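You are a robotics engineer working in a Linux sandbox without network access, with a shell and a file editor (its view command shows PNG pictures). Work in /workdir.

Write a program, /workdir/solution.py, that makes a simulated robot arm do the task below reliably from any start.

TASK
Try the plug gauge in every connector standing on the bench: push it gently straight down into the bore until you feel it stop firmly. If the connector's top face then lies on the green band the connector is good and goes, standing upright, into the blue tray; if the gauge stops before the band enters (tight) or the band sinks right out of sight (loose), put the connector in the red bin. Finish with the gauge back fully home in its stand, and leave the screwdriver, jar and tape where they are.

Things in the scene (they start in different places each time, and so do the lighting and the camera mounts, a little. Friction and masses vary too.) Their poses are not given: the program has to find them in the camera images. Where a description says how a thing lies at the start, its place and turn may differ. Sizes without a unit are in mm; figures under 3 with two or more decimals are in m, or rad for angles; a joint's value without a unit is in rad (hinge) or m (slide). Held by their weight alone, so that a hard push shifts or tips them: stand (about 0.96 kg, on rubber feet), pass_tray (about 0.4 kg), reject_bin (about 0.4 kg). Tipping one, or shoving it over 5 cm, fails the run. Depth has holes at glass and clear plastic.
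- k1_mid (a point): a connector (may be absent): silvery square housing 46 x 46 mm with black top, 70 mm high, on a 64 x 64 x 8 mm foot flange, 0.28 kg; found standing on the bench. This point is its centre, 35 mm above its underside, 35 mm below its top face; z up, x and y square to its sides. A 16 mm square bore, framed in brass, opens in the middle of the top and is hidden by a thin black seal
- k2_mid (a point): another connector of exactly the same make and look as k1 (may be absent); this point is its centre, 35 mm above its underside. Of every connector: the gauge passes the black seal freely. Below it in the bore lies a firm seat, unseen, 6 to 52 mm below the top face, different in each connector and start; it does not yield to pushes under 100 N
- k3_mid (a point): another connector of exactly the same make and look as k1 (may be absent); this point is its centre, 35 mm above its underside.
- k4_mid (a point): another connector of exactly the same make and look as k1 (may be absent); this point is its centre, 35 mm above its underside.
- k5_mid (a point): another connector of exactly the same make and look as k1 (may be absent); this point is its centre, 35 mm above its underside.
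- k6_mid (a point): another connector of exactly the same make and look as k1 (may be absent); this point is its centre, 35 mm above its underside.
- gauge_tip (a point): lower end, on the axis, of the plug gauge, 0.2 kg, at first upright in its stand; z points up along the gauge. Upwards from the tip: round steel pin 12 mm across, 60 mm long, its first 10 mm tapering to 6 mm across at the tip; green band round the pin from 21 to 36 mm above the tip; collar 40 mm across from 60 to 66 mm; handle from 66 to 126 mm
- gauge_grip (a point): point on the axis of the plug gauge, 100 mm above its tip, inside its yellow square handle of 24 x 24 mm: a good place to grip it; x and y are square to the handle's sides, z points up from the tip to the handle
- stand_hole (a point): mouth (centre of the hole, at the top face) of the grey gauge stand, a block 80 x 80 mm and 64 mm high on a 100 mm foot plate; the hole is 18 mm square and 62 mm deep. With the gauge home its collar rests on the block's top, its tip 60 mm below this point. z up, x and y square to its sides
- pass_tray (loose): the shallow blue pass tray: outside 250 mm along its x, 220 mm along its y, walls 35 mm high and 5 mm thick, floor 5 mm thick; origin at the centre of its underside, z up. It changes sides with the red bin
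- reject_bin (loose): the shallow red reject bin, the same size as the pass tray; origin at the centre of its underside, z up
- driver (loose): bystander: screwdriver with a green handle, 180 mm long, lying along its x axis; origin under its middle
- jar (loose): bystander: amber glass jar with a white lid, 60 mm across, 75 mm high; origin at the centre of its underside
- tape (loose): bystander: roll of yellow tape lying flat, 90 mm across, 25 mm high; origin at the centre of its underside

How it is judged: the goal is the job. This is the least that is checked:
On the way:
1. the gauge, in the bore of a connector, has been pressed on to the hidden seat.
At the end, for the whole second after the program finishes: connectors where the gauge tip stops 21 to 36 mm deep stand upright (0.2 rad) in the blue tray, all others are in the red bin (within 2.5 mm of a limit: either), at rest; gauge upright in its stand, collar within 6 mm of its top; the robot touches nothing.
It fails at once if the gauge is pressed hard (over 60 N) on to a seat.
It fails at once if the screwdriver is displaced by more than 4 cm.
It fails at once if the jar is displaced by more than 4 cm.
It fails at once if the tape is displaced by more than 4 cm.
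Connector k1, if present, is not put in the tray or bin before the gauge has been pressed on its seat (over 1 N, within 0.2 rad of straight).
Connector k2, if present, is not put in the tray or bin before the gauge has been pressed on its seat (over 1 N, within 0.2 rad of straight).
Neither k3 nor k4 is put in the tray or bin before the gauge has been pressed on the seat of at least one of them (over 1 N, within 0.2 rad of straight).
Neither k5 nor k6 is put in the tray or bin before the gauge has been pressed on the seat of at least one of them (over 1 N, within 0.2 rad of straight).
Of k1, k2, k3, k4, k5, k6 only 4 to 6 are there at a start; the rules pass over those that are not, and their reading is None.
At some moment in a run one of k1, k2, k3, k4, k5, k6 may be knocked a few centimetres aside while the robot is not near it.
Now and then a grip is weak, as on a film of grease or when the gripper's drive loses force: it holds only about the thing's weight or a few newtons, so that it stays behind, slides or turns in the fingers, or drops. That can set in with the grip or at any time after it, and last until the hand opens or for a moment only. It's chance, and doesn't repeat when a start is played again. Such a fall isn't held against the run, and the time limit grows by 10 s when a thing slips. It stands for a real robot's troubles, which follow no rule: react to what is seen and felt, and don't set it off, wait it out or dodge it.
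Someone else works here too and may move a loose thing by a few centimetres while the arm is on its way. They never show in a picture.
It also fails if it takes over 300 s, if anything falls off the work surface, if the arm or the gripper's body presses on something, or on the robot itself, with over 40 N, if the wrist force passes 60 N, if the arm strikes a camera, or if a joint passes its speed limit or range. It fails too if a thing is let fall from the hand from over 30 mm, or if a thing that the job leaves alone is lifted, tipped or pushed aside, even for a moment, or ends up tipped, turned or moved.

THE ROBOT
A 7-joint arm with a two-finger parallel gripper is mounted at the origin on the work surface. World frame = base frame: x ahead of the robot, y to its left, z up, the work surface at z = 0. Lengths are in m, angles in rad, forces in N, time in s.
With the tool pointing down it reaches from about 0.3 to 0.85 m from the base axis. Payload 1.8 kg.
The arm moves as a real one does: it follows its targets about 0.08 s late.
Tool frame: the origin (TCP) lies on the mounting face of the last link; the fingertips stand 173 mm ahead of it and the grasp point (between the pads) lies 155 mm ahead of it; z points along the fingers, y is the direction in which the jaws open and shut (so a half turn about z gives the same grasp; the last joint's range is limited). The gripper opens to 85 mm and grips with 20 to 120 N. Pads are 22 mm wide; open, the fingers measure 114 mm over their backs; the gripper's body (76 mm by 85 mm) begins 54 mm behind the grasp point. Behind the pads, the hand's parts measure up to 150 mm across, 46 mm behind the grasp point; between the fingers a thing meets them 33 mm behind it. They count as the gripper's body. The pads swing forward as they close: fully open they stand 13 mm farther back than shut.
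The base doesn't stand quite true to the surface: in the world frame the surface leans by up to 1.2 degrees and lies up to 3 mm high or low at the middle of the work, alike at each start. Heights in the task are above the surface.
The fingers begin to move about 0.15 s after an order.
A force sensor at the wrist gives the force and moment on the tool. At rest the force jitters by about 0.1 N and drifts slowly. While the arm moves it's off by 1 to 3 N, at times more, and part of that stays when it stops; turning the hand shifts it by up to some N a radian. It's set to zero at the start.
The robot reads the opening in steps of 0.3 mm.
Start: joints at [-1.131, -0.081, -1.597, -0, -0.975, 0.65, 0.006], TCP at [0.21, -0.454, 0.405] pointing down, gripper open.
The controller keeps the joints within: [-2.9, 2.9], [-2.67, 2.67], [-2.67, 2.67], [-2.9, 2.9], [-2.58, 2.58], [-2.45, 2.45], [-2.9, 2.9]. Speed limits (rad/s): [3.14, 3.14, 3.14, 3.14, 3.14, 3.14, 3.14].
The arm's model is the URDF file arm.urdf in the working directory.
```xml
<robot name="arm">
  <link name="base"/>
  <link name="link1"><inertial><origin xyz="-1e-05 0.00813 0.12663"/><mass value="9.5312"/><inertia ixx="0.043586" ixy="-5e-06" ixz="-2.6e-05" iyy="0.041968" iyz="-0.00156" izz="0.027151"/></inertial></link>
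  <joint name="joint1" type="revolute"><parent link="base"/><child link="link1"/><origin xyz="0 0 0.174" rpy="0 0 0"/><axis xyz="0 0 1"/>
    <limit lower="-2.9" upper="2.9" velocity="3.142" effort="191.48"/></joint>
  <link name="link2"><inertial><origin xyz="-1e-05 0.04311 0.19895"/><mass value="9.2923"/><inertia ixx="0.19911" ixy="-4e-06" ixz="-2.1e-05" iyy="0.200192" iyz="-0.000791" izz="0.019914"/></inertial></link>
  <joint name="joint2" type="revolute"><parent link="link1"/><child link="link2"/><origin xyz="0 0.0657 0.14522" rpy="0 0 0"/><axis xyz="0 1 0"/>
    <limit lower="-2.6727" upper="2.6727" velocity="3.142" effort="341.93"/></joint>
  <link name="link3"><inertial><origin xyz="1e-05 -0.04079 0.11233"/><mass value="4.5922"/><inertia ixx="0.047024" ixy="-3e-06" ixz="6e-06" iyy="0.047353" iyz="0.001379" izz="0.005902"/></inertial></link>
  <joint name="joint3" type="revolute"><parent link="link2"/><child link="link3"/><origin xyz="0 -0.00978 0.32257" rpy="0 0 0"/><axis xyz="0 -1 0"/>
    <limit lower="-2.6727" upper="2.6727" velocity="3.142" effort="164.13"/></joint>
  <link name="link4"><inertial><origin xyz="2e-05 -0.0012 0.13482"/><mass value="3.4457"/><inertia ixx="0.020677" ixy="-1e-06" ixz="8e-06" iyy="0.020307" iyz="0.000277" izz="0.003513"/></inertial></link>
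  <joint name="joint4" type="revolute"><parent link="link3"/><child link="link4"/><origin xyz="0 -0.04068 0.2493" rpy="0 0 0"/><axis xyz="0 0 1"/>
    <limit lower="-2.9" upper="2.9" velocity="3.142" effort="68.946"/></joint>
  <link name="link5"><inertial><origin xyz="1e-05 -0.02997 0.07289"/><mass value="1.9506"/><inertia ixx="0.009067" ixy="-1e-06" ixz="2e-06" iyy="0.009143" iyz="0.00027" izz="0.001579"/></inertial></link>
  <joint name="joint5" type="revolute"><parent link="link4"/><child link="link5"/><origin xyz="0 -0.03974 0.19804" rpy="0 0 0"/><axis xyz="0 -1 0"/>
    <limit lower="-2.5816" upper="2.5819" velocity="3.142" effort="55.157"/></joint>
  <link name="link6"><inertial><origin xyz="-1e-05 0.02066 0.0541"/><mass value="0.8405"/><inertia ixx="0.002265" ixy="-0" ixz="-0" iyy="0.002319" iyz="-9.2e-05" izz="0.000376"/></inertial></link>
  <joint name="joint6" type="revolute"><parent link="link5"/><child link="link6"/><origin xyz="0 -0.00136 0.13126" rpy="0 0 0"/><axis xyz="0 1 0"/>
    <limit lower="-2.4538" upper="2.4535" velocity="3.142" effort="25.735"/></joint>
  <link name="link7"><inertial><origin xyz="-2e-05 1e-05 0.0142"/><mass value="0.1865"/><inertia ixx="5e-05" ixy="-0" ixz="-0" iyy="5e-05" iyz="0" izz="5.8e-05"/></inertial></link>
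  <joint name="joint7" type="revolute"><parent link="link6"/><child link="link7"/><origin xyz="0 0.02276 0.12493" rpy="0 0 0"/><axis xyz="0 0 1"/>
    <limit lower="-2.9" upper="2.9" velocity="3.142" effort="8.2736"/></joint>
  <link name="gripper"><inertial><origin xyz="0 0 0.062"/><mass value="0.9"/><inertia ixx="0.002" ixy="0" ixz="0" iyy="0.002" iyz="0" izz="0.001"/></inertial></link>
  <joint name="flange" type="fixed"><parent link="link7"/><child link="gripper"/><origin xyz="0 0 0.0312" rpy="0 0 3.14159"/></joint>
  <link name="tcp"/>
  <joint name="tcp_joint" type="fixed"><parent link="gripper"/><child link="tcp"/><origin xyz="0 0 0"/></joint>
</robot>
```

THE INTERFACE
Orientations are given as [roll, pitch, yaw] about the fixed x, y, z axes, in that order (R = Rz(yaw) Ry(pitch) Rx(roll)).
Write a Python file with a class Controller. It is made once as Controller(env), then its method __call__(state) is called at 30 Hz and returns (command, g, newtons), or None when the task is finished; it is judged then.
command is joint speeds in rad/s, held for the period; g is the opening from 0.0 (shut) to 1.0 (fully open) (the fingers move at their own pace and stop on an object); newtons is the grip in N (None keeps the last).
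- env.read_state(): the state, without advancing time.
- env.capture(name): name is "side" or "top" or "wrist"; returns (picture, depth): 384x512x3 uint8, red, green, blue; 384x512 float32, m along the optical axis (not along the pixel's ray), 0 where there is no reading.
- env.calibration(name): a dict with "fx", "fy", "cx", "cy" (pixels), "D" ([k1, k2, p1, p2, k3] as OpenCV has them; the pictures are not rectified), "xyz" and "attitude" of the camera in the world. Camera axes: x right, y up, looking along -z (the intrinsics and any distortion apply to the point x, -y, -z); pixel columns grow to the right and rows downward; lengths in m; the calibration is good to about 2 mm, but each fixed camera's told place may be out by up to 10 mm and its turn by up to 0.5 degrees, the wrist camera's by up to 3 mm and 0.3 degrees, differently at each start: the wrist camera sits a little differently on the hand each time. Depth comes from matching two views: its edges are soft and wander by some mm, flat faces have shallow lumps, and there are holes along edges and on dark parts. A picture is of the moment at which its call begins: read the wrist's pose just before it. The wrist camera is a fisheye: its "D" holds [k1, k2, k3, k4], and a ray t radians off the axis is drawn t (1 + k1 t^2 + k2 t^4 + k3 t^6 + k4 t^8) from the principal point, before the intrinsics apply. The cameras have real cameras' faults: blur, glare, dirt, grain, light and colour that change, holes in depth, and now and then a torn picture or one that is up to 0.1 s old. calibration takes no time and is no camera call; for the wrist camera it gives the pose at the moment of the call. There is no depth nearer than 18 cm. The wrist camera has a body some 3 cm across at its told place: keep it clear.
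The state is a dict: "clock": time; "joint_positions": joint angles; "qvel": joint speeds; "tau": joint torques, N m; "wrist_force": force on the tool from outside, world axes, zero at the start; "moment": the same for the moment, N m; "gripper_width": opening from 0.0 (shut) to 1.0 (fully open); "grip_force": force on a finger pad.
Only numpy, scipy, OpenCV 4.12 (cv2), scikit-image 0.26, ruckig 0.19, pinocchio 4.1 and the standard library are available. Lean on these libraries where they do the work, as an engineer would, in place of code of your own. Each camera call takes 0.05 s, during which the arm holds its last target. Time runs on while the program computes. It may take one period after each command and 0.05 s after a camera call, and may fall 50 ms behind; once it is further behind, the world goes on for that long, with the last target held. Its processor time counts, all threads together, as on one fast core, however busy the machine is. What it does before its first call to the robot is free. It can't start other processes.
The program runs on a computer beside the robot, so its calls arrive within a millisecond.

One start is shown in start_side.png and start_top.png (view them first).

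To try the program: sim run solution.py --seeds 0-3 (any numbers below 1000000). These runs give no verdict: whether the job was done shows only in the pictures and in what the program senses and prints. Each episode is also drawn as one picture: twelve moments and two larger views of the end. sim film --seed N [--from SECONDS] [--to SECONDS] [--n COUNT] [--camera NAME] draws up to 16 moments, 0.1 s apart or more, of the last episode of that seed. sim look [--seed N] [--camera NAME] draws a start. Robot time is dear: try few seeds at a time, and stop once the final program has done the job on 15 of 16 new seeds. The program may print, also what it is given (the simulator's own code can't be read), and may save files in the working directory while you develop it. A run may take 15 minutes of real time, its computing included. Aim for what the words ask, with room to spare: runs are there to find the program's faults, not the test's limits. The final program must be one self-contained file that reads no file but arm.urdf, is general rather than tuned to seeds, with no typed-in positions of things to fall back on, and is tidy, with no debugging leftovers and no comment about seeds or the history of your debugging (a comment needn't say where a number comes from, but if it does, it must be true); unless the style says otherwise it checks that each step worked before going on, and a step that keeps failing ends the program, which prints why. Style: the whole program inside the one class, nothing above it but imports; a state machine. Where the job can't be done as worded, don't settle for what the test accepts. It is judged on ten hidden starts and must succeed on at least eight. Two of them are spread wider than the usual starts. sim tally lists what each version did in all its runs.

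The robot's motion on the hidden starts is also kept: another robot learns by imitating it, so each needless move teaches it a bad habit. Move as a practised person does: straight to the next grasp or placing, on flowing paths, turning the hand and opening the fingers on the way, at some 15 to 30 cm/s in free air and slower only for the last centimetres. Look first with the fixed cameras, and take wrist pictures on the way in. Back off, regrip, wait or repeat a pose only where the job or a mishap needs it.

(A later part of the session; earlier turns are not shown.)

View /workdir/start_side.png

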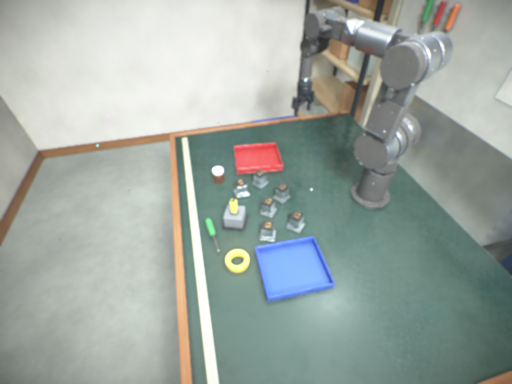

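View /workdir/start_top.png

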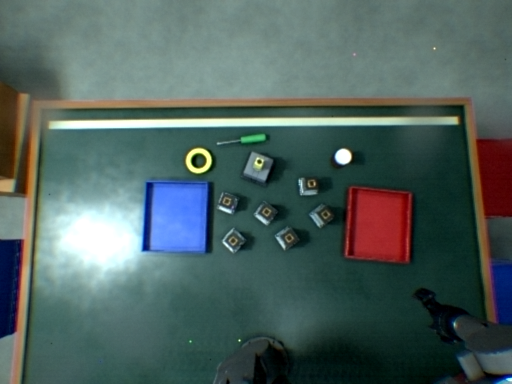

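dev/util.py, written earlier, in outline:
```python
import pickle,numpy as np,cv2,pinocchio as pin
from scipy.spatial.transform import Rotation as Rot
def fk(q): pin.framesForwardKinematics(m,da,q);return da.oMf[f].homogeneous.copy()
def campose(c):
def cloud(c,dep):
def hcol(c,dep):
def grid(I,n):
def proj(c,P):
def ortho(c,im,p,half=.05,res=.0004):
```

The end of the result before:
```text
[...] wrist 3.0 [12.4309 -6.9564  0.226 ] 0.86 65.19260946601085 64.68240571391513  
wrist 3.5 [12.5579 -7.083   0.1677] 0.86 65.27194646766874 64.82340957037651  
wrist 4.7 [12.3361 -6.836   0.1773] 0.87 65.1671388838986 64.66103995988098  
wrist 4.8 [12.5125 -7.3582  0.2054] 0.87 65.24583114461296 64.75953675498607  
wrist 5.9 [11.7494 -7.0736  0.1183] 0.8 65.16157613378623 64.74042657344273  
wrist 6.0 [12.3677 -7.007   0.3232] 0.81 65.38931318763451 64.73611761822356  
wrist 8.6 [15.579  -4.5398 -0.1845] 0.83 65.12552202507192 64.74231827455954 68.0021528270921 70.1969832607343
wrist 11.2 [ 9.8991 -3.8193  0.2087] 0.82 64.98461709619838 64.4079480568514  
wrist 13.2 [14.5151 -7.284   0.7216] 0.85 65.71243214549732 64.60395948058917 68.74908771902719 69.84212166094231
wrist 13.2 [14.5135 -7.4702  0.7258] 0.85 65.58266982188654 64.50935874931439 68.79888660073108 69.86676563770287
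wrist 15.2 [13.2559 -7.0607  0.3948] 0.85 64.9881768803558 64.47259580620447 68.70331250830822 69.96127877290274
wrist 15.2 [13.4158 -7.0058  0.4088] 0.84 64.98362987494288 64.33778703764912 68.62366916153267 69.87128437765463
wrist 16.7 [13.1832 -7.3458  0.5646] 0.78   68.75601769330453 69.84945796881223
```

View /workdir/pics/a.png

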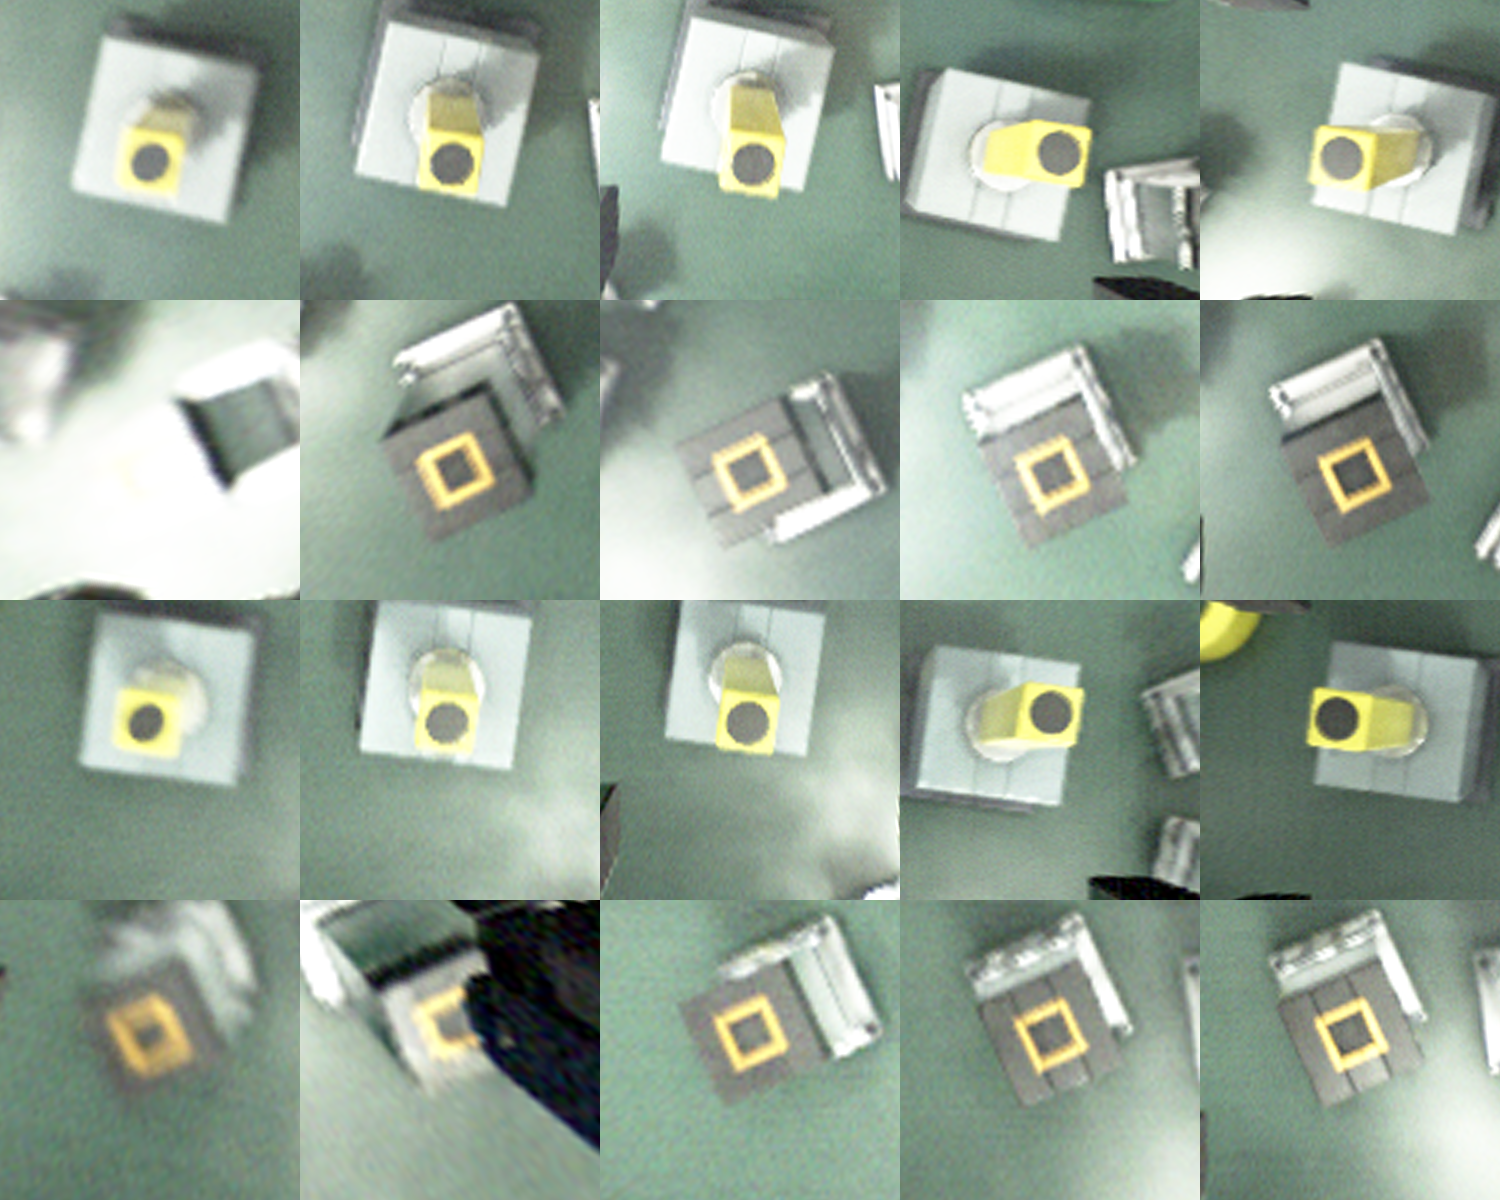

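```bash
cd /workdir; cat > solution.py <<'E'
from collections import deque
from types import SimpleNamespace

import cv2
import numpy as np
import pinocchio as pin
import ruckig
from scipy import ndimage
from scipy.spatial.transform import Rotation


class Controller:
    DT = 1 / 30
    GRASP_REACH = 0.155
    STROKE = 0.085
    CONNECTOR_TOP = 0.070
    STAND_TOP = 0.064
    HANDLE_TOP = 0.130
    HOME_TIP = 0.004
    GAUGE_GRIP = 0.100
    TRAY_HALF = np.array([0.1225, 0.1075])
    TRAVEL_SPEED = 0.28
    LIFT_SPEED = 0.22

    def __init__(self, env):
        cv2.setNumThreads(1)
        self.env = env
        self.model = pin.buildModelFromUrdf("arm.urdf")
        self.data = self.model.createData()
        self.tcp = self.model.getFrameId("tcp")
        self.marks = {kind: self.draw_marks(kind) for kind in ("frame", "handle")}
        self.rays = {}
        self.bench = np.eye(4)
        self.opening, self.newtons = 1.0, 60.0
        self.trays = {}
        self.state = "survey"
        self.steps = self.survey()

    def __call__(self, sensed):
        self.sensed = sensed
        while True:
            try:
                next(self.steps)
                return self.servo(), self.opening, self.newtons
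            except StopIteration as finished:
                self.state = finished.value
                if self.state is None:
                    return None
                self.steps = getattr(self, self.state)()

    # ---------------------------------------------------------------- motion
    def hand_pose(self, q):
        pin.framesForwardKinematics(self.model, self.data, q)
        pose = self.bench @ self.data.oMf[self.tcp].homogeneous
        pose[:3, 3] += self.GRASP_REACH * pose[:3, 2]
        return pose

    def hand(self):
        return self.hand_pose(self.sensed["joint_positions"])

    def hand_speed(self):
        q, rate = self.sensed["joint_positions"], self.sensed["qvel"]
        step = self.hand_pose(q + 0.01 * rate) - self.hand_pose(q)
        return (np.linalg.norm(step[:3, 3]) + 0.08 * np.linalg.norm(step[:3, 0])) / 0.01

    def start_motion(self):
        q = self.sensed["joint_positions"]
        self.q_plan, self.q_sent, self.q_rest = q.copy(), q.copy(), q.copy()
        self.q_past = deque([q.copy()] * 4, maxlen=4)
        self.q_trim = np.zeros(7)
        self.trimming = True
        pose = self.hand()
        yaw, pitch, roll = Rotation.from_matrix(pose[:3, :3] @ np.diag([1, -1, -1])).as_euler("ZYX")
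        self.across = self.new_axes([*pose[:2, 3], yaw, pitch, roll], [0.7, 0.7, 5, 3, 3], [6, 6, 40, 25, 25])
        self.upward = self.new_axes([pose[2, 3]], [1.0], [10.0])
        self.go_across(pose[:2, 3], yaw)
        self.go_height(pose[2, 3])

    def new_axes(self, position, acceleration, jerk):
        n = len(position)
        axes = SimpleNamespace(otg=ruckig.Ruckig(n, self.DT), now=ruckig.InputParameter(n),
                               out=ruckig.OutputParameter(n), left=0.0)
        axes.now.current_position = position
        axes.now.max_acceleration, axes.now.max_jerk = acceleration, jerk
        axes.now.synchronization = ruckig.Synchronization.Phase
        return axes

    def go_across(self, xy, yaw, pitch=0.0):
        gap = np.abs(np.asarray(xy) - self.across.now.current_position[:2]) + 1e-6
        speed = self.TRAVEL_SPEED * gap.max() / np.linalg.norm(gap)
        self.across.now.target_position = [*xy, yaw, pitch, 0.0]
        self.across.now.max_velocity = [speed, speed, 1.5, 0.9, 0.9]
        self.across.left = np.inf

    def go_height(self, z, speed=LIFT_SPEED):
        self.upward.now.target_position = [z]
        self.upward.now.max_velocity = [speed]
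        self.upward.left = np.inf

    def servo(self):
        for axes in (self.across, self.upward):
            axes.otg.update(axes.now, axes.out)
            axes.out.pass_to_input(axes.now)
            axes.left = max(axes.out.trajectory.duration - axes.out.time, 0.0)
        x, y, *angles = self.across.now.current_position
        turn = Rotation.from_euler("ZYX", angles).as_matrix() @ np.diag([1, -1, -1])
        place = np.array([x, y, self.upward.now.current_position[0]]) - self.GRASP_REACH * turn[:, 2]
        to_world = np.linalg.inv(self.bench)
        turn, place = to_world[:3, :3] @ turn, to_world[:3, :3] @ place + to_world[:3, 3]
        q = self.q_plan
        for i in range(3):
            jac = pin.computeFrameJacobian(self.model, self.data, q, self.tcp, pin.LOCAL_WORLD_ALIGNED)
            pin.framesForwardKinematics(self.model, self.data, q)
            tcp = self.data.oMf[self.tcp]
            error = np.r_[place - tcp.translation, pin.log3(turn @ tcp.rotation.T)]
            inverse = jac.T @ np.linalg.inv(jac @ jac.T + 1e-5 * np.eye(6))
            q = q + inverse @ error
        self.q_plan = q
        lagged = (self.q_past[1] + self.q_past[2]) / 2
        if self.trimming:
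            calm = 1 / (1 + (np.abs(self.q_past[3] - self.q_past[0]).max() / 0.005) ** 2)
            self.q_trim += 0.1 * calm * np.clip(lagged - self.sensed["joint_positions"], -0.01, 0.01)
        self.q_past.append(q)
        rate = (q + self.q_trim - self.q_sent) / self.DT
        rate /= max(1.0, np.abs(rate).max() / 2.5)
        self.q_sent = self.q_sent + rate * self.DT
        return rate

    def wait(self, seconds):
        for _ in range(round(seconds / self.DT)):
            yield

    def arrive(self):
        while self.across.left > 0 or self.upward.left > 0:
            yield

    # ------------------------------------------------------------ perception
    def snap(self, name, stride):
        lens = self.env.calibration(name)
        hand = self.hand_pose(self.env.read_state()["joint_positions"])
        picture, depth = self.env.capture(name)
        matrix = np.array([[lens["fx"], 0, lens["cx"]], [0, lens["fy"], lens["cy"]], [0, 0, 1]])
        if name not in self.rays:
            rows, columns = np.mgrid[:depth.shape[0]:stride, :depth.shape[1]:stride]
            pixels = np.dstack([columns, rows]).reshape(-1, 1, 2).astype(float)
            undistort = cv2.fisheye.undistortPoints if name == "wrist" else cv2.undistortPoints
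            flat = undistort(pixels, matrix, np.asarray(lens["D"])).reshape(-1, 2)
            self.rays[name] = np.c_[flat, np.ones(len(flat))]
        pose = np.eye(4)
        pose[:3, :3] = Rotation.from_euler("xyz", lens["attitude"]).as_matrix() @ np.diag([1, -1, -1])
        pose[:3, 3] = lens["xyz"]
        pose = self.bench @ pose
        depth = depth[::stride, ::stride].ravel()
        seen = (depth > 0) & (np.abs(self.rays[name]).max(axis=1) < 2.0)
        points = (self.rays[name][seen] * depth[seen, None]) @ pose[:3, :3].T + pose[:3, 3]
        colours = picture[::stride, ::stride].reshape(-1, 3)[seen]
        return SimpleNamespace(picture=picture, points=points, colours=colours, pose=pose, hand=hand,
                               matrix=matrix, distortion=np.asarray(lens["D"]))

    @staticmethod
    def fit_plane(points):
        basis = np.c_[points[:, :2], np.ones(len(points))]
        plane = np.array([0, 0, np.percentile(points[:, 2], 40)])
        for band in (0.015, 0.007, 0.004, 0.0025, 0.0025):
            near = np.abs(points[:, 2] - basis @ plane) < band
            plane = np.linalg.lstsq(basis[near], points[near, 2], rcond=None)[0]
        return plane

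    @staticmethod
    def level(plane, xy):
        return np.asarray(xy)[..., :2] @ plane[:2] + plane[2]

    def wrist_view(self):
        view = self.snap("wrist", 2)
        p = view.points[::3]
        bare = (np.abs(p[:, 2]) < 0.03) & (np.linalg.norm(p[:, :2] - view.hand[:2, 3], axis=1) < 0.22)
        view.plane = self.fit_plane(p[bare])
        return view

    @staticmethod
    def rectify(view, points):
        local = (points.reshape(-1, 3) - view.pose[:3, 3]) @ view.pose[:3, :3]
        local[:, 2] = np.maximum(local[:, 2], 1e-3)
        pixels = cv2.fisheye.distortPoints((local[:, None, :2] / local[:, None, 2:]), view.matrix, view.distortion)
        pixels = pixels.reshape(*points.shape[:2], 2).astype(np.float32)
        return cv2.remap(view.picture, pixels, None, cv2.INTER_CUBIC).astype(np.float32)

    @staticmethod
    def draw_marks(kind):
        x, y = np.mgrid[-16:17, -16:17].astype(float)
        marks = []
        for angle in np.arange(18) * np.pi / 36:
            c, s = np.cos(angle), np.sin(angle)
            square = np.maximum(np.abs(c * x + s * y), np.abs(c * y - s * x))
            inner = square - 8 if kind == "frame" else np.hypot(x, y) - 9
            marks.append(((1 + np.tanh(inner / 1.2)) * (1 + np.tanh((12 - square) / 1.2))).astype(np.float32))
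        return marks

    def find_mark(self, view, kind, xy, height, reach):
        n = int(reach * 1000) + 16
        grid = np.dstack(np.mgrid[-n:n + 1, -n:n + 1]) * 0.001 + xy
        patch = self.rectify(view, np.dstack([grid, self.level(view.plane, grid) + height]))
        yellow = (patch[..., 0] + patch[..., 1]) / 2 - patch[..., 2]
        scores = np.array([cv2.matchTemplate(yellow, mark, cv2.TM_CCOEFF_NORMED) for mark in self.marks[kind]])
        peak = np.array(np.unravel_index(scores.argmax(), scores.shape))
        fine = peak.astype(float)
        for axis, step in enumerate(np.eye(3, dtype=int)):
            before, at, after = (scores[tuple((peak + k * step) % scores.shape)] for k in (-1, 0, 1))
            fine[axis] += 0.5 * (before - after) / (before - 2 * at + after - 1e-9)
        found = xy + (fine[1:] - (n - 16)) * 0.001
        return SimpleNamespace(xy=found, yaw=fine[0] * np.pi / 36, z=self.level(view.plane, found), score=scores.max())

    def survey(self):
        v = self.snap("top", 1)
        P = v.points
        P = P[(P[:, 0] > .3) & (P[:, 0] < .85) & (abs(P[:, 1]) < .35) & (P[:, 2] > .055)]
        img = np.zeros((300, 300), int); ij = ((P[:, :2] + [0, .5]) / .005).astype(int); img[tuple(ij.T)] = 1
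        L, n = ndimage.label(img); l = L[tuple(ij.T)]
        B = sorted([P[l == i] for i in range(1, n + 1) if (l == i).sum() > 60], key=lambda b: -len(b))
        C = [b.mean(0)[:2] for b in B]
        self.start_motion()
        self.go_across(C[0], 0); self.go_height(.19)
        yield from self.arrive(); yield from self.wait(.3)
        g = self.find_mark(self.wrist_view(), "handle", C[0], .13, .04); print(g)
        yaw = (g.yaw + np.pi / 4) % (np.pi / 2) - np.pi / 4
        self.go_across(g.xy, yaw); self.go_height(g.z + .104); self.opening = .6
        yield from self.arrive(); yield from self.wait(.2)
        self.wrist_view()
        self.opening = 0; self.trimming = False
        yield from self.wait(1.0)
        z0 = self.hand()[2, 3]; self.wrist_view(); self.wrist_view()
        self.go_height(g.z + .21); yield from self.arrive(); self.trimming = True; yield from self.wait(.3)
        self.wrist_view()
        for c, sp in zip(sorted(C[1:], key=lambda c: c[0])[:3], [.008, .012, .016]):
            self.go_across(c, yaw)
            yield from self.arrive(); yield from self.wait(.3)
            k = self.find_mark(self.wrist_view(), "frame", c, .07, .04); print(k)
            self.go_across(k.xy, yaw); yield from self.arrive(); yield from self.wait(.2)
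            print(self.find_mark(self.wrist_view(), "frame", c, .07, .04))
            self.go_height(k.z + .175); yield from self.arrive(); self.trimming = False
            self.go_height(k.z + .113, sp); yield from self.wait(.3)
            f0 = self.sensed["wrist_force"].copy()
            while self.upward.left > 0 and self.sensed["wrist_force"][2] - f0[2] < 3:
                yield
            z = self.hand()[2, 3]
            print("contact", self.sensed["clock"], (k.z + .07) - (z - z0 + g.z + .004))
            self.upward.now.current_velocity = [0]; self.upward.now.current_acceleration = [0]
            self.go_height(self.upward.now.current_position[0])
            yield from self.wait(.5)
            self.wrist_view()
            self.go_height(g.z + .21); yield from self.arrive(); self.trimming = True
        self.go_across(g.xy, yaw); yield from self.arrive(); yield from self.wait(.3)
        self.wrist_view()
E
cat > dev/wrap.py <<'E'

import pickle as _pk, time as _tm, os as _os
_Base = Controller
class _Env:
    def __init__(s, env): s.e=env; s.caps=[]; s.tag=None
    def read_state(s): return s.e.read_state()
    def calibration(s,n): return s.e.calibration(n)
    def capture(s,n):
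        st=s.e.read_state();c=s.e.calibration(n);im,d=s.e.capture(n);s.caps.append((n,st,c,im,d,s.tag));return im,d
class Controller(_Base):
    def __init__(s, env):
        s._e=_Env(env); s._log=[]; s._last=None; super().__init__(s._e)
    def _dump(s):
        fn='/workdir/data/r_%d.pkl'%int(_tm.time()*1000%1e8)
        _pk.dump((s._log,s._e.caps,s.bench),open(fn,'wb')); print('log',fn)
    def __call__(s, st):
        s._e.tag=s.state
        try: r=super().__call__(st)
        except Exception:
            import traceback; print(traceback.format_exc()); r=None
        if s.state!=s._last and _os.path.exists('/workdir/dev/verbose'): print('%.1f'%st['clock'],s.state); s._last=s.state
        if r is not None: s._log.append((st,r,s.state,list(s.across.now.current_position)+list(s.upward.now.current_position),s.q_trim.copy()))
        if r is None: s._dump()
        return r
E
cat > dev/run.sh <<'E'
#!/bin/bash
cd /workdir; cat solution.py dev/wrap.py $2 > dev/logged.py; sim run dev/logged.py --seeds $1
E
chmod +x dev/run.sh; dev/run.sh 0
```

```text
seed 0: ran (30.57 s)
  peaks (forces smoothed over 0.04 s; joint_speed as a share of its limit): {'wrist_N': 6.36, 'joint_speed': 0.26}
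  printed:
    namespace(xy=array([ 0.66139223, -0.0097732 ]), yaw=np.float64(1.4086508119249528), z=np.float64(0.00476455014325075), score=np.float32(0.7162874))
    namespace(xy=array([0.44490269, 0.00332883]), yaw=np.float64(1.0586066269332541), z=np.float64(0.0017317017920357941), score=np.float32(0.7388878))
    namespace(xy=array([0.4450971 , 0.00316677]), yaw=np.float64(1.0561939148176023), z=np.float64(0.001721006446558709), score=np.float32(0.92056257))
    contact 12.9667 0.024424750350731633
    namespace(xy=array([0.50471927, 0.11339766]), yaw=np.float64(0.4468147218082228), z=np.float64(0.0016130664426242157), score=np.float32(0.7717642))
    namespace(xy=array([0.5051214 , 0.11337996]), yaw=np.float64(0.4368586657220162), z=np.float64(0.0015280039031421904), score=np.float32(0.7733614))
    contact 19.4833 0.028967399181713982
    namespace(xy=array([0.53043814, 0.24449596]), yaw=np.float64(1.283389199101387), z=np.float64(0.0021387092758192406), score=np.float32(0.746797))
    namespace(xy=array([0.53046773, 0.24451329]), yaw=np.float64(1.2997827611768276), z=np.float64(0.0021675710934431673), score=np.float32(0.8630832))
    contact 26.1333 0.04113472909493965
    log /workdir/data/r_20066657.pkl
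seed 0 drawn, picture: /workdir/pics/film_5_0.png
1 run
```

```bash
cd /workdir; cat > dev/a3.py <<'E'
from util import *
import glob,os
log,caps,B=pickle.load(open(max(glob.glob('data/r_*'),key=os.path.getmtime),'rb'))
for st,r,s,ref,tr in log:
    t=st['clock']
    if 12.6<t<13.8 or 25.7<t<26.9 or 9.0<t<10.3:
        T=fk(st['joint_positions']);g=T[:3,3]+.155*T[:3,2]
        print('%.2f'%t,(g*1e3).round(2),((g-[ref[0],ref[1],ref[5]])*1e3).round(2),st['wrist_force'].round(1),st['moment'].round(2),round(st['gripper_width']*85,1),round(st['grip_force'],1))
I=[cv2.resize(c[3][140:300,180:340,::-1],None,fx=2.5,fy=2.5,interpolation=cv2.INTER_CUBIC) for c in caps[1:]]
cv2.imwrite('pics/a.png',grid(I,5))
E
python dev/a3.py
```

View /workdir/pics/a.png

```text
9.03 [442.19   2.78 177.8 ] [-2.71 -0.55  1.07] [-5.2 -1.9 -2.9] [-0.05  0.21  0.03] 23.2 58.8
9.07 [441.92   2.68 175.74] [-2.98 -0.65 -1.  ] [-5.7 -1.8 -3.7] [-0.04  0.21  0.03] 23.2 58.8
9.10 [442.3    2.6  175.03] [-2.6  -0.73 -1.64] [-5.5 -1.3 -3.3] [-0.04  0.21  0.03] 23.2 58.8
9.13 [443.27   2.58 175.37] [-1.64 -0.75 -1.06] [-5.1 -1.4 -2.2] [-0.04  0.2   0.04] 23.2 58.8
9.17 [444.49   2.54 176.02] [-0.41 -0.79 -0.14] [-4.2 -1.5 -1.7] [-0.05  0.11  0.03] 23.2 58.8
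9.20 [445.16   2.55 176.29] [ 0.25 -0.78  0.39] [-4.1 -1.7 -1.3] [-0.04  0.1   0.04] 23.2 58.8
9.23 [445.18   2.57 176.03] [ 0.28 -0.76  0.41] [-4.5 -1.3 -1.8] [-0.03  0.11  0.04] 23.2 58.8
9.27 [444.69   2.54 175.56] [-0.21 -0.79  0.2 ] [-4.5 -1.3 -2.2] [-0.03  0.17  0.04] 23.2 58.8
9.30 [444.34   2.53 175.41] [-0.57 -0.8   0.32] [-5.5 -1.6 -2.3] [-0.04  0.24  0.04] 23.2 58.8
9.33 [444.76   2.5  175.59] [-0.15 -0.83  0.77] [-4.7 -1.3 -2.1] [-0.03  0.18  0.03] 23.2 58.8
9.37 [445.45   2.5  175.8 ] [ 0.54 -0.83  1.24] [-4.1 -1.3 -1.9] [-0.04  0.13  0.04] 23.2 58.8
9.40 [445.84   2.5  175.74] [ 0.93 -0.83  1.44] [-4.4 -1.5 -1.8] [-0.04  0.14  0.04] 23.2 58.8
9.43 [445.89   2.52 175.46] [ 0.98 -0.81  1.43] [-4.6 -1.4 -2.1] [-0.03  0.16  0.04] 23.2 58.8
9.47 [445.76   2.52 175.21] [ 0.85 -0.81  1.46] [-4.8 -1.6 -2.3] [-0.04  0.17  0.04] 23.2 58.8
9.50 [445.74   2.48 175.04] [ 0.83 -0.85  1.55] [-5.2 -1.5 -2.5] [-0.04  0.19  0.04] 23.2 58.8
9.53 [446.02   2.48 175.04] [ 1.12 -0.85  1.81] [-4.6 -1.6 -2.4] [-0.04  0.17  0.04] 23.2 58.8
9.57 [446.37   2.51 174.98] [ 1.46 -0.82  2.03] [-4.6 -1.5 -1.8] [-0.05  0.16  0.03] 23.2 58.8
9.60 [446.6    2.5  174.79] [ 1.7  -0.83  2.1 ] [-4.4 -1.6 -1.5] [-0.04  0.14  0.03] 23.2 58.8
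9.63 [446.54   2.51 174.41] [ 1.64 -0.82  1.99] [-4.4 -1.4 -2. ] [-0.05  0.15  0.04] 23.2 58.8
9.67 [446.27   2.53 173.94] [ 1.36 -0.8   1.78] [-5.1 -1.9 -1.8] [-0.05  0.17  0.03] 23.2 58.8
9.70 [445.91   2.52 173.39] [ 1.   -0.81  1.49] [-4.9 -1.7 -2.1] [-0.04  0.18  0.03] 23.2 58.8
9.73 [445.69   2.49 172.92] [ 0.79 -0.84  1.3 ] [-4.9 -1.5 -2.3] [-0.04  0.17  0.04] 23.2 58.8
9.77 [445.61   2.5  172.54] [ 0.71 -0.83  1.18] [-5.2 -1.4 -2. ] [-0.04  0.17  0.04] 23.2 58.8
9.80 [445.61   2.51 172.2 ] [ 0.7  -0.82  1.11] [-4.8 -1.4 -2.1] [-0.05  0.17  0.03] 23.2 58.8
9.83 [445.63   2.5  171.91] [ 0.73 -0.82  1.08] [-4.7 -1.6 -1.8] [-0.04  0.16  0.03] 23.2 58.8
9.87 [445.65   2.52 171.63] [ 0.75 -0.81  1.07] [-4.8 -1.5 -2.2] [-0.03  0.16  0.03] 23.2 58.8
9.90 [445.6    2.47 171.33] [ 0.69 -0.85  1.04] [-5.  -1.3 -2. ] [-0.05  0.17  0.04] 23.2 58.8
9.93 [445.57   2.5  171.03] [ 0.67 -0.82  1.  ] [-5.1 -1.4 -2. ] [-0.04  0.16  0.04] 23.2 58.8
9.97 [445.56   2.5  170.73] [ 0.66 -0.83  0.97] [-5.2 -1.7 -2.2] [-0.05  0.16  0.04] 23.2 58.8
10.00 [445.53   2.5  170.46] [ 0.63 -0.83  0.97] [-4.8 -1.6 -2. ] [-0.04  0.17  0.04] 23.2 58.8
10.03 [445.52   2.5  170.18] [ 0.62 -0.83  0.95] [-4.8 -1.3 -2.3] [-0.04  0.17  0.03] 23.2 58.8
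10.07 [445.5    2.5  169.88] [ 0.6  -0.83  0.92] [-4.8 -1.5 -1.9] [-0.04  0.17  0.04] 23.2 58.8
10.10 [445.51   2.49 169.62] [ 0.61 -0.84  0.93] [-4.8 -1.5 -1.8] [-0.04  0.17  0.04] 23.2 58.8
10.13 [445.47   2.59 169.31] [ 0.57 -0.74  0.88] [-4.4 -1.4 -2.1] [-0.04  0.16  0.04] 23.2 58.8
10.17 [445.49   2.74 169.05] [ 0.58 -0.59  0.89] [-4.9 -1.1 -1.9] [-0.03  0.15  0.04] 23.2 58.8
10.20 [445.47   2.84 168.78] [ 0.57 -0.49  0.89] [-4.8 -1.3 -2.1] [-0.03  0.16  0.04] 23.2 58.8
10.23 [445.47   2.81 168.51] [ 0.56 -0.52  0.88] [-4.9 -1.4 -2. ] [-0.04  0.16  0.03] 23.2 58.8
10.27 [445.44   2.79 168.23] [ 0.54 -0.54  0.87] [-4.8 -1.4 -2.2] [-0.05  0.16  0.04] 23.2 58.8
12.63 [445.45   3.   149.28] [ 0.55 -0.33  0.86] [-4.9 -1.1 -1.7] [-0.03  0.17  0.04] 23.2 58.8
12.67 [445.44   3.   149.  ] [ 0.54 -0.33  0.84] [-5.  -1.5 -2.1] [-0.03  0.16  0.03] 23.2 58.8
12.70 [445.46   2.99 148.75] [ 0.56 -0.34  0.86] [-4.6 -1.3 -2.1] [-0.04  0.16  0.04] 23.2 58.8
12.73 [445.44   3.   148.47] [ 0.53 -0.33  0.84] [-5.  -1.3 -2. ] [-0.03  0.17  0.04] 23.2 58.8
12.77 [445.46   2.99 148.2 ] [ 0.55 -0.34  0.85] [-4.7 -1.3 -1.9] [-0.03  0.17  0.04] 23.2 58.8
12.80 [445.46   2.98 147.94] [ 0.55 -0.35  0.85] [-4.6 -1.  -1.9] [-0.03  0.16  0.04] 23.2 58.8
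12.83 [445.45   2.99 147.68] [ 0.55 -0.34  0.85] [-4.6 -1.3 -1.8] [-0.04  0.16  0.04] 23.2 58.8
12.87 [445.44   2.99 147.4 ] [ 0.54 -0.34  0.84] [-4.8 -1.4 -1.9] [-0.04  0.16  0.04] 23.2 58.8
12.90 [445.5    3.   147.31] [ 0.59 -0.33  1.02] [-5.  -1.1  0.9] [-0.02  0.24  0.03] 23.2 59.0
12.93 [445.63   2.97 147.33] [ 0.73 -0.36  1.3 ] [-5.1 -1.3  0.5] [-0.05  0.27  0.04] 23.2 59.0
12.97 [445.64   2.95 147.27] [ 0.74 -0.37  1.25] [-5.5 -1.6  3.2] [-0.07  0.33  0.04] 23.2 59.2
13.00 [445.7    2.94 147.27] [ 0.8  -0.39  1.24] [-5.5 -1.5  3.8] [-0.03  0.42  0.03] 23.2 59.3
13.03 [445.71   2.97 147.23] [ 0.81 -0.36  1.2 ] [-5.7 -1.4  5.3] [-0.05  0.46  0.03] 23.2 59.5
13.07 [445.72   2.94 147.19] [ 0.82 -0.39  1.16] [-5.6 -1.3  5.8] [-0.05  0.5   0.03] 23.2 59.5
13.10 [445.74   2.95 147.19] [ 0.83 -0.38  1.17] [-5.9 -1.3  5.9] [-0.03  0.51  0.03] 23.2 59.6
13.13 [445.72   2.96 147.18] [ 0.82 -0.37  1.16] [-6.  -1.3  6.5] [-0.04  0.51  0.02] 23.2 59.6
13.17 [445.73   2.98 147.2 ] [ 0.83 -0.35  1.17] [-6.  -1.2  6.3] [-0.04  0.53  0.03] 23.2 59.6
13.20 [445.72   2.96 147.19] [ 0.82 -0.36  1.16] [-5.8 -1.3  6.3] [-0.03  0.53  0.03] 23.2 59.6
13.23 [445.73   2.95 147.17] [ 0.82 -0.38  1.15] [-5.9 -1.3  6.1] [-0.04  0.51  0.03] 23.2 59.6
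13.27 [445.7    2.96 147.18] [ 0.79 -0.37  1.15] [-5.9 -1.4  6.2] [-0.03  0.51  0.03] 23.2 59.6
13.30 [445.72   2.96 147.19] [ 0.82 -0.37  1.16] [-6.  -1.6  5.9] [-0.04  0.52  0.03] 23.2 59.6
13.33 [445.73   2.96 147.2 ] [ 0.83 -0.37  1.17] [-6.  -1.3  6. ] [-0.04  0.53  0.04] 23.2 59.6
13.37 [445.71   2.95 147.18] [ 0.81 -0.38  1.15] [-6.  -1.3  6.3] [-0.04  0.53  0.03] 23.2 59.6
13.40 [445.74   2.95 147.19] [ 0.84 -0.38  1.17] [-6.  -1.4  6.3] [-0.05  0.52  0.03] 23.2 59.6
13.43 [445.74   2.95 147.19] [ 0.83 -0.38  1.16] [-6.2 -1.3  6.3] [-0.04  0.53  0.03] 23.2 59.6
13.47 [445.73   2.95 147.2 ] [ 0.83 -0.38  1.11] [-5.9 -1.2  6. ] [-0.04  0.52  0.03] 23.2 59.6
13.55 [445.72   2.94 147.19] [ 0.82 -0.39  0.67] [-5.9 -1.4  6.2] [-0.03  0.51  0.03] 23.2 59.6
13.58 [445.71   2.96 147.18] [ 0.81 -0.36 -0.51] [-6.  -1.3  6.3] [-0.04  0.51  0.04] 23.2 59.6
13.62 [445.74   2.97 147.17] [ 0.84 -0.36 -2.74] [-5.9 -1.3  6.3] [-0.04  0.52  0.03] 23.2 59.6
13.65 [445.71   2.98 147.17] [ 0.81 -0.35 -6.07] [-6.  -1.2  6.2] [-0.03  0.52  0.03] 23.2 59.6
13.68 [445.73   2.96 147.17] [  0.83  -0.36 -10.52] [-5.8 -1.2  6.2] [-0.04  0.51  0.03] 23.2 59.6
13.72 [445.69   2.95 147.21] [  0.79  -0.38 -16.03] [-5.6 -1.4  4.5] [-0.04  0.39  0.02] 23.2 59.6
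13.75 [445.43   3.01 147.48] [  0.53  -0.32 -22.22] [-3.3 -1.5 -3.1] [-0.05 -0.01  0.03] 23.2 59.0
13.78 [443.69   3.07 149.  ] [ -1.21  -0.26 -27.73] [-3.9 -1.1 -4.5] [-0.01  0.06  0.03] 23.2 59.0
25.73 [530.12 244.22 137.36] [-0.32 -0.27  0.64] [-5.1 -1.3 -1.4] [-0.03  0.16  0.04] 23.2 59.1
25.77 [530.15 244.23 136.84] [-0.29 -0.27  0.67] [-4.7 -1.3 -1.5] [-0.03  0.16  0.04] 23.2 59.1
25.80 [530.13 244.25 136.29] [-0.3  -0.25  0.65] [-5.2 -1.5 -2. ] [-0.03  0.17  0.04] 23.2 59.1
25.83 [530.13 244.26 135.77] [-0.31 -0.23  0.65] [-4.7 -1.6 -1.7] [-0.03  0.17  0.04] 23.2 59.1
25.87 [530.14 244.23 135.25] [-0.3  -0.27  0.67] [-4.9 -1.4 -1.9] [-0.02  0.17  0.03] 23.2 59.1
25.90 [530.14 244.26 134.71] [-0.3  -0.24  0.66] [-4.9 -1.2 -2. ] [-0.04  0.17  0.04] 23.2 59.1
25.93 [530.13 244.24 134.17] [-0.3  -0.26  0.66] [-4.6 -1.7 -1.8] [-0.04  0.16  0.03] 23.2 59.1
25.97 [530.12 244.23 133.62] [-0.31 -0.27  0.64] [-4.9 -1.5 -1.5] [-0.05  0.17  0.03] 23.2 59.1
26.00 [530.14 244.24 133.11] [-0.29 -0.26  0.66] [-4.8 -1.3 -1.7] [-0.03  0.16  0.04] 23.2 59.1
26.03 [530.14 244.26 132.58] [-0.29 -0.24  0.66] [-4.7 -1.4 -1.5] [-0.03  0.17  0.04] 23.2 59.1
26.07 [530.15 244.24 132.04] [-0.29 -0.25  0.66] [-4.8 -1.5 -1.5] [-0.04  0.16  0.04] 23.2 59.1
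26.10 [530.14 244.23 131.49] [-0.3  -0.27  0.65] [-4.8 -1.5 -1.5] [-0.03  0.16  0.04] 23.2 59.1
26.13 [530.12 244.23 130.97] [-0.32 -0.27  0.12] [-5.  -1.7  2.1] [-0.05  0.17  0.03] 23.2 59.5
26.17 [530.27 244.25 131.01] [-0.17 -0.24  0.16] [-5.6 -1.8  1.5] [-0.09  0.35  0.04] 23.2 59.7
26.20 [530.46 244.33 130.96] [ 0.03 -0.17  0.11] [-5.4 -1.9  2.8] [-0.14  0.33  0.03] 23.2 59.7
26.23 [530.47 244.34 130.93] [ 0.03 -0.16  0.08] [-5.5 -2.1  4.1] [-0.19  0.39  0.04] 23.2 59.9
26.27 [530.49 244.36 130.97] [ 0.05 -0.14  0.13] [-5.8 -2.   3.4] [-0.14  0.39  0.03] 23.2 59.9
26.30 [530.49 244.32 130.96] [ 0.05 -0.18  0.11] [-5.7 -1.9  3.4] [-0.18  0.41  0.04] 23.2 59.9
26.33 [530.5  244.36 130.95] [ 0.06 -0.14  0.11] [-5.7 -2.   4. ] [-0.21  0.42  0.04] 23.2 59.9
26.37 [530.52 244.34 130.96] [ 0.08 -0.15  0.12] [-5.9 -2.2  3.7] [-0.19  0.45  0.03] 23.2 59.9
26.40 [530.51 244.38 130.95] [ 0.07 -0.12  0.11] [-6.  -2.   4.9] [-0.2   0.46  0.03] 23.2 59.9
26.43 [530.52 244.33 130.92] [ 0.08 -0.16  0.08] [-6.  -2.   5.1] [-0.19  0.46  0.04] 23.2 60.0
26.47 [530.48 244.35 130.9 ] [ 0.04 -0.14  0.06] [-5.8 -2.1  5.7] [-0.21  0.46  0.02] 23.2 60.1
26.50 [530.49 244.34 130.89] [ 0.05 -0.16  0.05] [-6.1 -2.   6. ] [-0.2   0.47  0.03] 23.2 60.1
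26.53 [530.48 244.36 130.91] [ 0.04 -0.14  0.07] [-6.  -2.1  5.9] [-0.2   0.48  0.04] 23.2 60.1
26.57 [530.49 244.37 130.9 ] [ 0.06 -0.13  0.05] [-6.1 -2.1  5.9] [-0.21  0.47  0.03] 23.2 60.1
26.60 [530.48 244.34 130.88] [ 0.05 -0.16  0.04] [-6.2 -2.2  5.7] [-0.2   0.47  0.04] 23.2 60.1
26.63 [530.5  244.34 130.9 ] [ 0.06 -0.16 -0.  ] [-6.  -2.   5.6] [-0.2   0.47  0.03] 23.2 60.1
26.72 [530.5  244.34 130.91] [ 0.06 -0.15 -0.43] [-5.9 -2.1  5.8] [-0.2   0.47  0.04] 23.2 60.1
26.75 [530.5  244.35 130.89] [ 0.07 -0.14 -1.62] [-6.  -2.   5.8] [-0.21  0.47  0.03] 23.2 60.1
26.78 [530.51 244.36 130.9 ] [ 0.07 -0.13 -3.83] [-5.9 -2.3  5.9] [-0.2   0.47  0.04] 23.2 60.1
26.82 [530.49 244.36 130.89] [ 0.05 -0.14 -7.17] [-5.9 -2.1  5.9] [-0.2   0.48  0.03] 23.2 60.1
26.85 [530.5  244.36 130.91] [  0.07  -0.14 -11.61] [-6.3 -2.   5.9] [-0.21  0.47  0.04] 23.2 60.1
26.88 [530.49 244.35 130.92] [  0.05  -0.14 -17.14] [-5.9 -1.9  5.3] [-0.16  0.39  0.04] 23.2 60.1
```

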